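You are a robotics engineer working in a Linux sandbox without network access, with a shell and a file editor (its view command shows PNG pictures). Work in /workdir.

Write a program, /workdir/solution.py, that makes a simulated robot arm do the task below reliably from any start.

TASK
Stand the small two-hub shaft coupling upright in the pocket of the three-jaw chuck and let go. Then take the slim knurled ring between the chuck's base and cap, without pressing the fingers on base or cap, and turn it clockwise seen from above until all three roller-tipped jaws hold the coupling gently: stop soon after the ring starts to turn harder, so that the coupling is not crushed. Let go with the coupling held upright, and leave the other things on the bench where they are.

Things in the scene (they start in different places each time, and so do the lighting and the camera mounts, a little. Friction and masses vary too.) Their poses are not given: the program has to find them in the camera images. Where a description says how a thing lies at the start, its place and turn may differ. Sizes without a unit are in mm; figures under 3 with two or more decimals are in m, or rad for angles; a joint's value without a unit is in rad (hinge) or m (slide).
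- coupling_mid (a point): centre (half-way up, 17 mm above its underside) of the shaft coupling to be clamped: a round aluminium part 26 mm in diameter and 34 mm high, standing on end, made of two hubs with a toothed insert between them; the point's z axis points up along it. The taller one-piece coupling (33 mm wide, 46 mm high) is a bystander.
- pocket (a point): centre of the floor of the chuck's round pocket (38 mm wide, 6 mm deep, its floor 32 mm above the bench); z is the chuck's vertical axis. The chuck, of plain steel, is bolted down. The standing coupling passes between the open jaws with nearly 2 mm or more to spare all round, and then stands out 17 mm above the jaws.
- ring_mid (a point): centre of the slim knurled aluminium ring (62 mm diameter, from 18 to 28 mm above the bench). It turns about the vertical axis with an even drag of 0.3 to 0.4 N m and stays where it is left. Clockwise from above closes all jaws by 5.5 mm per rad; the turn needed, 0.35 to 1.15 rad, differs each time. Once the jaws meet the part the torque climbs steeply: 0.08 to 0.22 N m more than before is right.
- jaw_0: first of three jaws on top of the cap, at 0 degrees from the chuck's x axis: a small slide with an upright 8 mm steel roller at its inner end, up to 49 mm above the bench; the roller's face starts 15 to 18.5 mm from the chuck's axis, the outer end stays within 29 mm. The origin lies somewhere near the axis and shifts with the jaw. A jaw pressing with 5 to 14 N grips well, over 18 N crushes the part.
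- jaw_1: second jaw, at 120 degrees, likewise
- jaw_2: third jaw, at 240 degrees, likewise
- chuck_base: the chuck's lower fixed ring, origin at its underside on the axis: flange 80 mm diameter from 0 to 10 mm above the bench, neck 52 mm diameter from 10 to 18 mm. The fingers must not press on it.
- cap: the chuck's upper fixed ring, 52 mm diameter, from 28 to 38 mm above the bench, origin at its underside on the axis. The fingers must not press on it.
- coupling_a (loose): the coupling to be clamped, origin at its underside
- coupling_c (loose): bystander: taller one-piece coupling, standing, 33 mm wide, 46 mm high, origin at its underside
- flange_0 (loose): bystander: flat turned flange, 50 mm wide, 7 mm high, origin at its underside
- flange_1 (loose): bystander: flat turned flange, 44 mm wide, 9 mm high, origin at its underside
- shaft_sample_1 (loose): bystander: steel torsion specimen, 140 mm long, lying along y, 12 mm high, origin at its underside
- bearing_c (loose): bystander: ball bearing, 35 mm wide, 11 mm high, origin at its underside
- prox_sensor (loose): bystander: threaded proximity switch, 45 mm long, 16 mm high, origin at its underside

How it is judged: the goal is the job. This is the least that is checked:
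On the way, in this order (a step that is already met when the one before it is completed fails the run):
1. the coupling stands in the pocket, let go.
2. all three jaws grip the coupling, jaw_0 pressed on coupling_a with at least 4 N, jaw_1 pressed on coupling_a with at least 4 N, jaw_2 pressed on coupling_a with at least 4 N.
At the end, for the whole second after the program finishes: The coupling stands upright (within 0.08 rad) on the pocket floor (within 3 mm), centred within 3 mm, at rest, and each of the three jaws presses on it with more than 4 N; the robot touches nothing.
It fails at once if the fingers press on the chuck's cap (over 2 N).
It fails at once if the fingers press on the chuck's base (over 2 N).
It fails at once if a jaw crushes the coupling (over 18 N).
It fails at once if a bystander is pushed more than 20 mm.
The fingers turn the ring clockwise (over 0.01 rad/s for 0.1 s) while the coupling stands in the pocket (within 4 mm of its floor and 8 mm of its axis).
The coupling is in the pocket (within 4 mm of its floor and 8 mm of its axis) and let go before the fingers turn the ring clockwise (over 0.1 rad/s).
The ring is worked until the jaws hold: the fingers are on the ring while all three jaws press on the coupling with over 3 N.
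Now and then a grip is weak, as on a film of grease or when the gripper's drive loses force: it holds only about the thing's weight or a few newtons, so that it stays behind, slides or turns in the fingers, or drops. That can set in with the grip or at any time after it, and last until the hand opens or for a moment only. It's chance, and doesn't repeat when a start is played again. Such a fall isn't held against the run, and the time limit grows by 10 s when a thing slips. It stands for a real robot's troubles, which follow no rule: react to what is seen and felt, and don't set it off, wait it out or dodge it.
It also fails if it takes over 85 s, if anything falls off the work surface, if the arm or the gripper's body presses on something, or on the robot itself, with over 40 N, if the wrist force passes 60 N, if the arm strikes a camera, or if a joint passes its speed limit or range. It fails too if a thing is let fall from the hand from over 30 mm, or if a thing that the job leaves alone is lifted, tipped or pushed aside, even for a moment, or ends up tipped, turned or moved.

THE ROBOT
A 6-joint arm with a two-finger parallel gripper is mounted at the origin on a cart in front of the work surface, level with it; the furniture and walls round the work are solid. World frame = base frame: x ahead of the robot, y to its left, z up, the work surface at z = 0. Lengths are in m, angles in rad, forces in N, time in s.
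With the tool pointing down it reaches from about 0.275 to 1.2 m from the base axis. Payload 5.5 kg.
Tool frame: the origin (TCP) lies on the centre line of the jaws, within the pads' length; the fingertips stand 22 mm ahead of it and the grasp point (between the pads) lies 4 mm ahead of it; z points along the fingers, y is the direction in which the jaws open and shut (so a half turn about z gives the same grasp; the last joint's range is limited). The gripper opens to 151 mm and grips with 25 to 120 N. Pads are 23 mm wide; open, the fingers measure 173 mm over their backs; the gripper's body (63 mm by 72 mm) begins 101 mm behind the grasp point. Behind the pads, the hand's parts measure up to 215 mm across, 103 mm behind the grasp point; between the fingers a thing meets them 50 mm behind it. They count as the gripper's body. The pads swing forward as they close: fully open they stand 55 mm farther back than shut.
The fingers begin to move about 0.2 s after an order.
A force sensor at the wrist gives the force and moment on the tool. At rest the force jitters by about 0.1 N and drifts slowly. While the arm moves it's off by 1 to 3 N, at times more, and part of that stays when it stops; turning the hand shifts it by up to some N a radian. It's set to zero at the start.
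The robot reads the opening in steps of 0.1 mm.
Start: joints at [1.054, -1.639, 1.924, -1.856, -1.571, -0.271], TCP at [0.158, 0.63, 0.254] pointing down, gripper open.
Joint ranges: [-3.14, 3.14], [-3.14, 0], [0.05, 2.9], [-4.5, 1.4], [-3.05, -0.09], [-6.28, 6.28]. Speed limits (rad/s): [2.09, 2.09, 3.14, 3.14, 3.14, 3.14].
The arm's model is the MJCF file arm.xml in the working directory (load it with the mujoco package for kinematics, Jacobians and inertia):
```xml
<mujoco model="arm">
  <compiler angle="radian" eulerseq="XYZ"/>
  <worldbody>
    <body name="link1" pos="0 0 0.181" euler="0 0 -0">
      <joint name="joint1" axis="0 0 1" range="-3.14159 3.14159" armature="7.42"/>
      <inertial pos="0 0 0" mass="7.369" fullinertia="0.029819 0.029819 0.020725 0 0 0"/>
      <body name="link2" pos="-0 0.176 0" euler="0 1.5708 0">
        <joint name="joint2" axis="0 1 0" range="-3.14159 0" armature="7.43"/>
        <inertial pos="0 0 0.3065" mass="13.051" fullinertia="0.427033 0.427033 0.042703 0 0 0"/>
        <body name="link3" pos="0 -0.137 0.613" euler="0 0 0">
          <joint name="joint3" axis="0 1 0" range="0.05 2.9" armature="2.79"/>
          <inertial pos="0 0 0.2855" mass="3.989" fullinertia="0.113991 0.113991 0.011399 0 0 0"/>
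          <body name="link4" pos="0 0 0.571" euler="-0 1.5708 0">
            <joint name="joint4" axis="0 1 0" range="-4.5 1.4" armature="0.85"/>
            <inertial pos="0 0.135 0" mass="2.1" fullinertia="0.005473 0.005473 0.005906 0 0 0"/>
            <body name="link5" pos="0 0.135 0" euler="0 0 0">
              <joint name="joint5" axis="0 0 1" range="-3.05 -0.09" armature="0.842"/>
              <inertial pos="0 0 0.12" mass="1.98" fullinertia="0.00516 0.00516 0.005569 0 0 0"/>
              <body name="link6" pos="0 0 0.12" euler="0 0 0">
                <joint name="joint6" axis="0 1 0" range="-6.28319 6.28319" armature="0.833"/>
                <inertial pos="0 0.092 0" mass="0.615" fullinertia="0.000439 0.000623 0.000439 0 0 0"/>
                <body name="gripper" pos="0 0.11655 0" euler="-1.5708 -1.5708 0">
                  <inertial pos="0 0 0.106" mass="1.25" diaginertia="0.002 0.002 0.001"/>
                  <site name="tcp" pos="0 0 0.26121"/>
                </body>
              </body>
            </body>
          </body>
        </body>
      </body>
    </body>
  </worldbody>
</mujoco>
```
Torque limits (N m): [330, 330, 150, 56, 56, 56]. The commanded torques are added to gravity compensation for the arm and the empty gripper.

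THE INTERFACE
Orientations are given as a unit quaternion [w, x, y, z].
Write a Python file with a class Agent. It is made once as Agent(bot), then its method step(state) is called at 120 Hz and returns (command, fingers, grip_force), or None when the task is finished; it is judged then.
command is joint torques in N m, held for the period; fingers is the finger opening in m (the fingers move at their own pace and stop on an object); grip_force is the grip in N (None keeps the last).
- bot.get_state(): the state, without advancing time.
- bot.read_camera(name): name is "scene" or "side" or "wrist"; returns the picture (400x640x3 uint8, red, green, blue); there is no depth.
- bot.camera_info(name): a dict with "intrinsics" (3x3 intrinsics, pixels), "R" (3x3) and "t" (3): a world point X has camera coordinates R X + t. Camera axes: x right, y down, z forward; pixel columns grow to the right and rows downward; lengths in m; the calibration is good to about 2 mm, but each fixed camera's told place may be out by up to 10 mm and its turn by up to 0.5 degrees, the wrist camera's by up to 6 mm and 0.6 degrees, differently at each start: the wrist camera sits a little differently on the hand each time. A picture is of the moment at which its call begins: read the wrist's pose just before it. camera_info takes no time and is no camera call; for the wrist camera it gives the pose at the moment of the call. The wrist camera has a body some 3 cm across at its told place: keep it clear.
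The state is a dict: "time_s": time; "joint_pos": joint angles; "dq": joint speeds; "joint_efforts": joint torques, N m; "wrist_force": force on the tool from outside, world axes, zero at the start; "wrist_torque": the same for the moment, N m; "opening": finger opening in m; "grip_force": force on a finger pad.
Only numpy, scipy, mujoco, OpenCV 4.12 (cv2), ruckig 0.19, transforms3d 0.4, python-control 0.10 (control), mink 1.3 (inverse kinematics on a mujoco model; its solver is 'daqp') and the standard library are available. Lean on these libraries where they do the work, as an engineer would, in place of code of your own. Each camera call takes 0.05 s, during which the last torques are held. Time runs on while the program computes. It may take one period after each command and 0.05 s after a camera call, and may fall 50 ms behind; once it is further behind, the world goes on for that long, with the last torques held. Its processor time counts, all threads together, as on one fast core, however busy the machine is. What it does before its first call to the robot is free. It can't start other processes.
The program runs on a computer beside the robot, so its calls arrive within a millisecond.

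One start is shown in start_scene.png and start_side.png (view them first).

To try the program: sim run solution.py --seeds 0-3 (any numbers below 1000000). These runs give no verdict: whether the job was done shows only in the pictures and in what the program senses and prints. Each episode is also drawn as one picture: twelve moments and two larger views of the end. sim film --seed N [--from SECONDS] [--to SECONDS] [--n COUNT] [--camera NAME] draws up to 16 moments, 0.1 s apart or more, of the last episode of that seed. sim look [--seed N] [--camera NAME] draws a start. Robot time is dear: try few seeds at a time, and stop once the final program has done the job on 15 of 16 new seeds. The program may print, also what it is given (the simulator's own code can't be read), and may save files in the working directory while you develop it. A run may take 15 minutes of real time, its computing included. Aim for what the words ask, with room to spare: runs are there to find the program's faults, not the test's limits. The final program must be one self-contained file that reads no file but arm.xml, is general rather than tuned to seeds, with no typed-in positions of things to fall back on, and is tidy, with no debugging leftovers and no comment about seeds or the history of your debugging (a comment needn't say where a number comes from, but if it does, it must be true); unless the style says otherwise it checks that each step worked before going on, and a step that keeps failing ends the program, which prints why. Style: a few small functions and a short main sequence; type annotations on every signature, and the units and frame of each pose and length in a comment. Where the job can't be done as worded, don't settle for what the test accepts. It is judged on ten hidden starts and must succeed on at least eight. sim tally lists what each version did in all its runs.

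View /workdir/start_scene.png

View /workdir/start_side.png

```bash
cd /workdir; ls -la; sim --help; sim run --help; sim look --help; sim film --help; nproc; python -V
```

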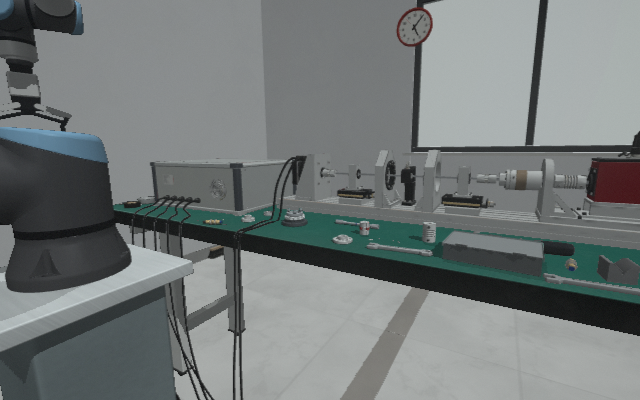

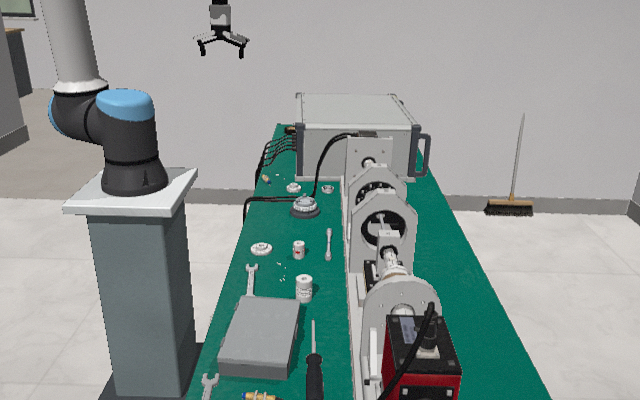

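```text
total 732
drwxr-xr-x  3 agent agent   4096 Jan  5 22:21 .
drwxr-xr-x 23 root  root    4096 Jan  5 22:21 ..
-rw-r--r--  1 agent agent   1917 Jan  1  1970 arm.xml
drwxr-xr-x  2 agent agent   4096 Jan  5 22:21 pics
-rw-r--r--  1 agent agent 321789 Jan  1  1970 start_scene.png
-rw-r--r--  1 agent agent 409025 Jan  1  1970 start_side.png
usage: sim [-h] {run,look,film,tally} ...

positional arguments:
  {run,look,film,tally}

options:
  -h, --help            show this help message and exit
usage: sim run [-h] [--seeds SEEDS] [--film] program

positional arguments:
  program

options:
  -h, --help     show this help message and exit
  --seeds SEEDS
  --film
usage: sim look [-h] [--seed SEED] [--camera CAMERA]

options:
  -h, --help       show this help message and exit
  --seed SEED
  --camera CAMERA
usage: sim film [-h] [--seed SEED] [--from START] [--to STOP] [--n N]
                [--camera CAMERA]

options:
  -h, --help       show this help message and exit
  --seed SEED
  --from START
  --to STOP
  --n N
  --camera CAMERA
4
Python 3.13.15
```

```bash
cd /workdir; sim tally; for s in 1 2 3 4; do sim look --seed $s --camera side; sim look --seed $s --camera scene; done; sim look --seed 0 --camera wrist; ls pics
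```

```text
no runs yet
picture: /workdir/pics/look_1.png
picture: /workdir/pics/look_2.png
picture: /workdir/pics/look_3.png
picture: /workdir/pics/look_4.png
picture: /workdir/pics/look_5.png
picture: /workdir/pics/look_6.png
picture: /workdir/pics/look_7.png
picture: /workdir/pics/look_8.png
picture: /workdir/pics/look_9.png
look_1.png
look_2.png
look_3.png
look_4.png
look_5.png
look_6.png
look_7.png
look_8.png
look_9.png
```

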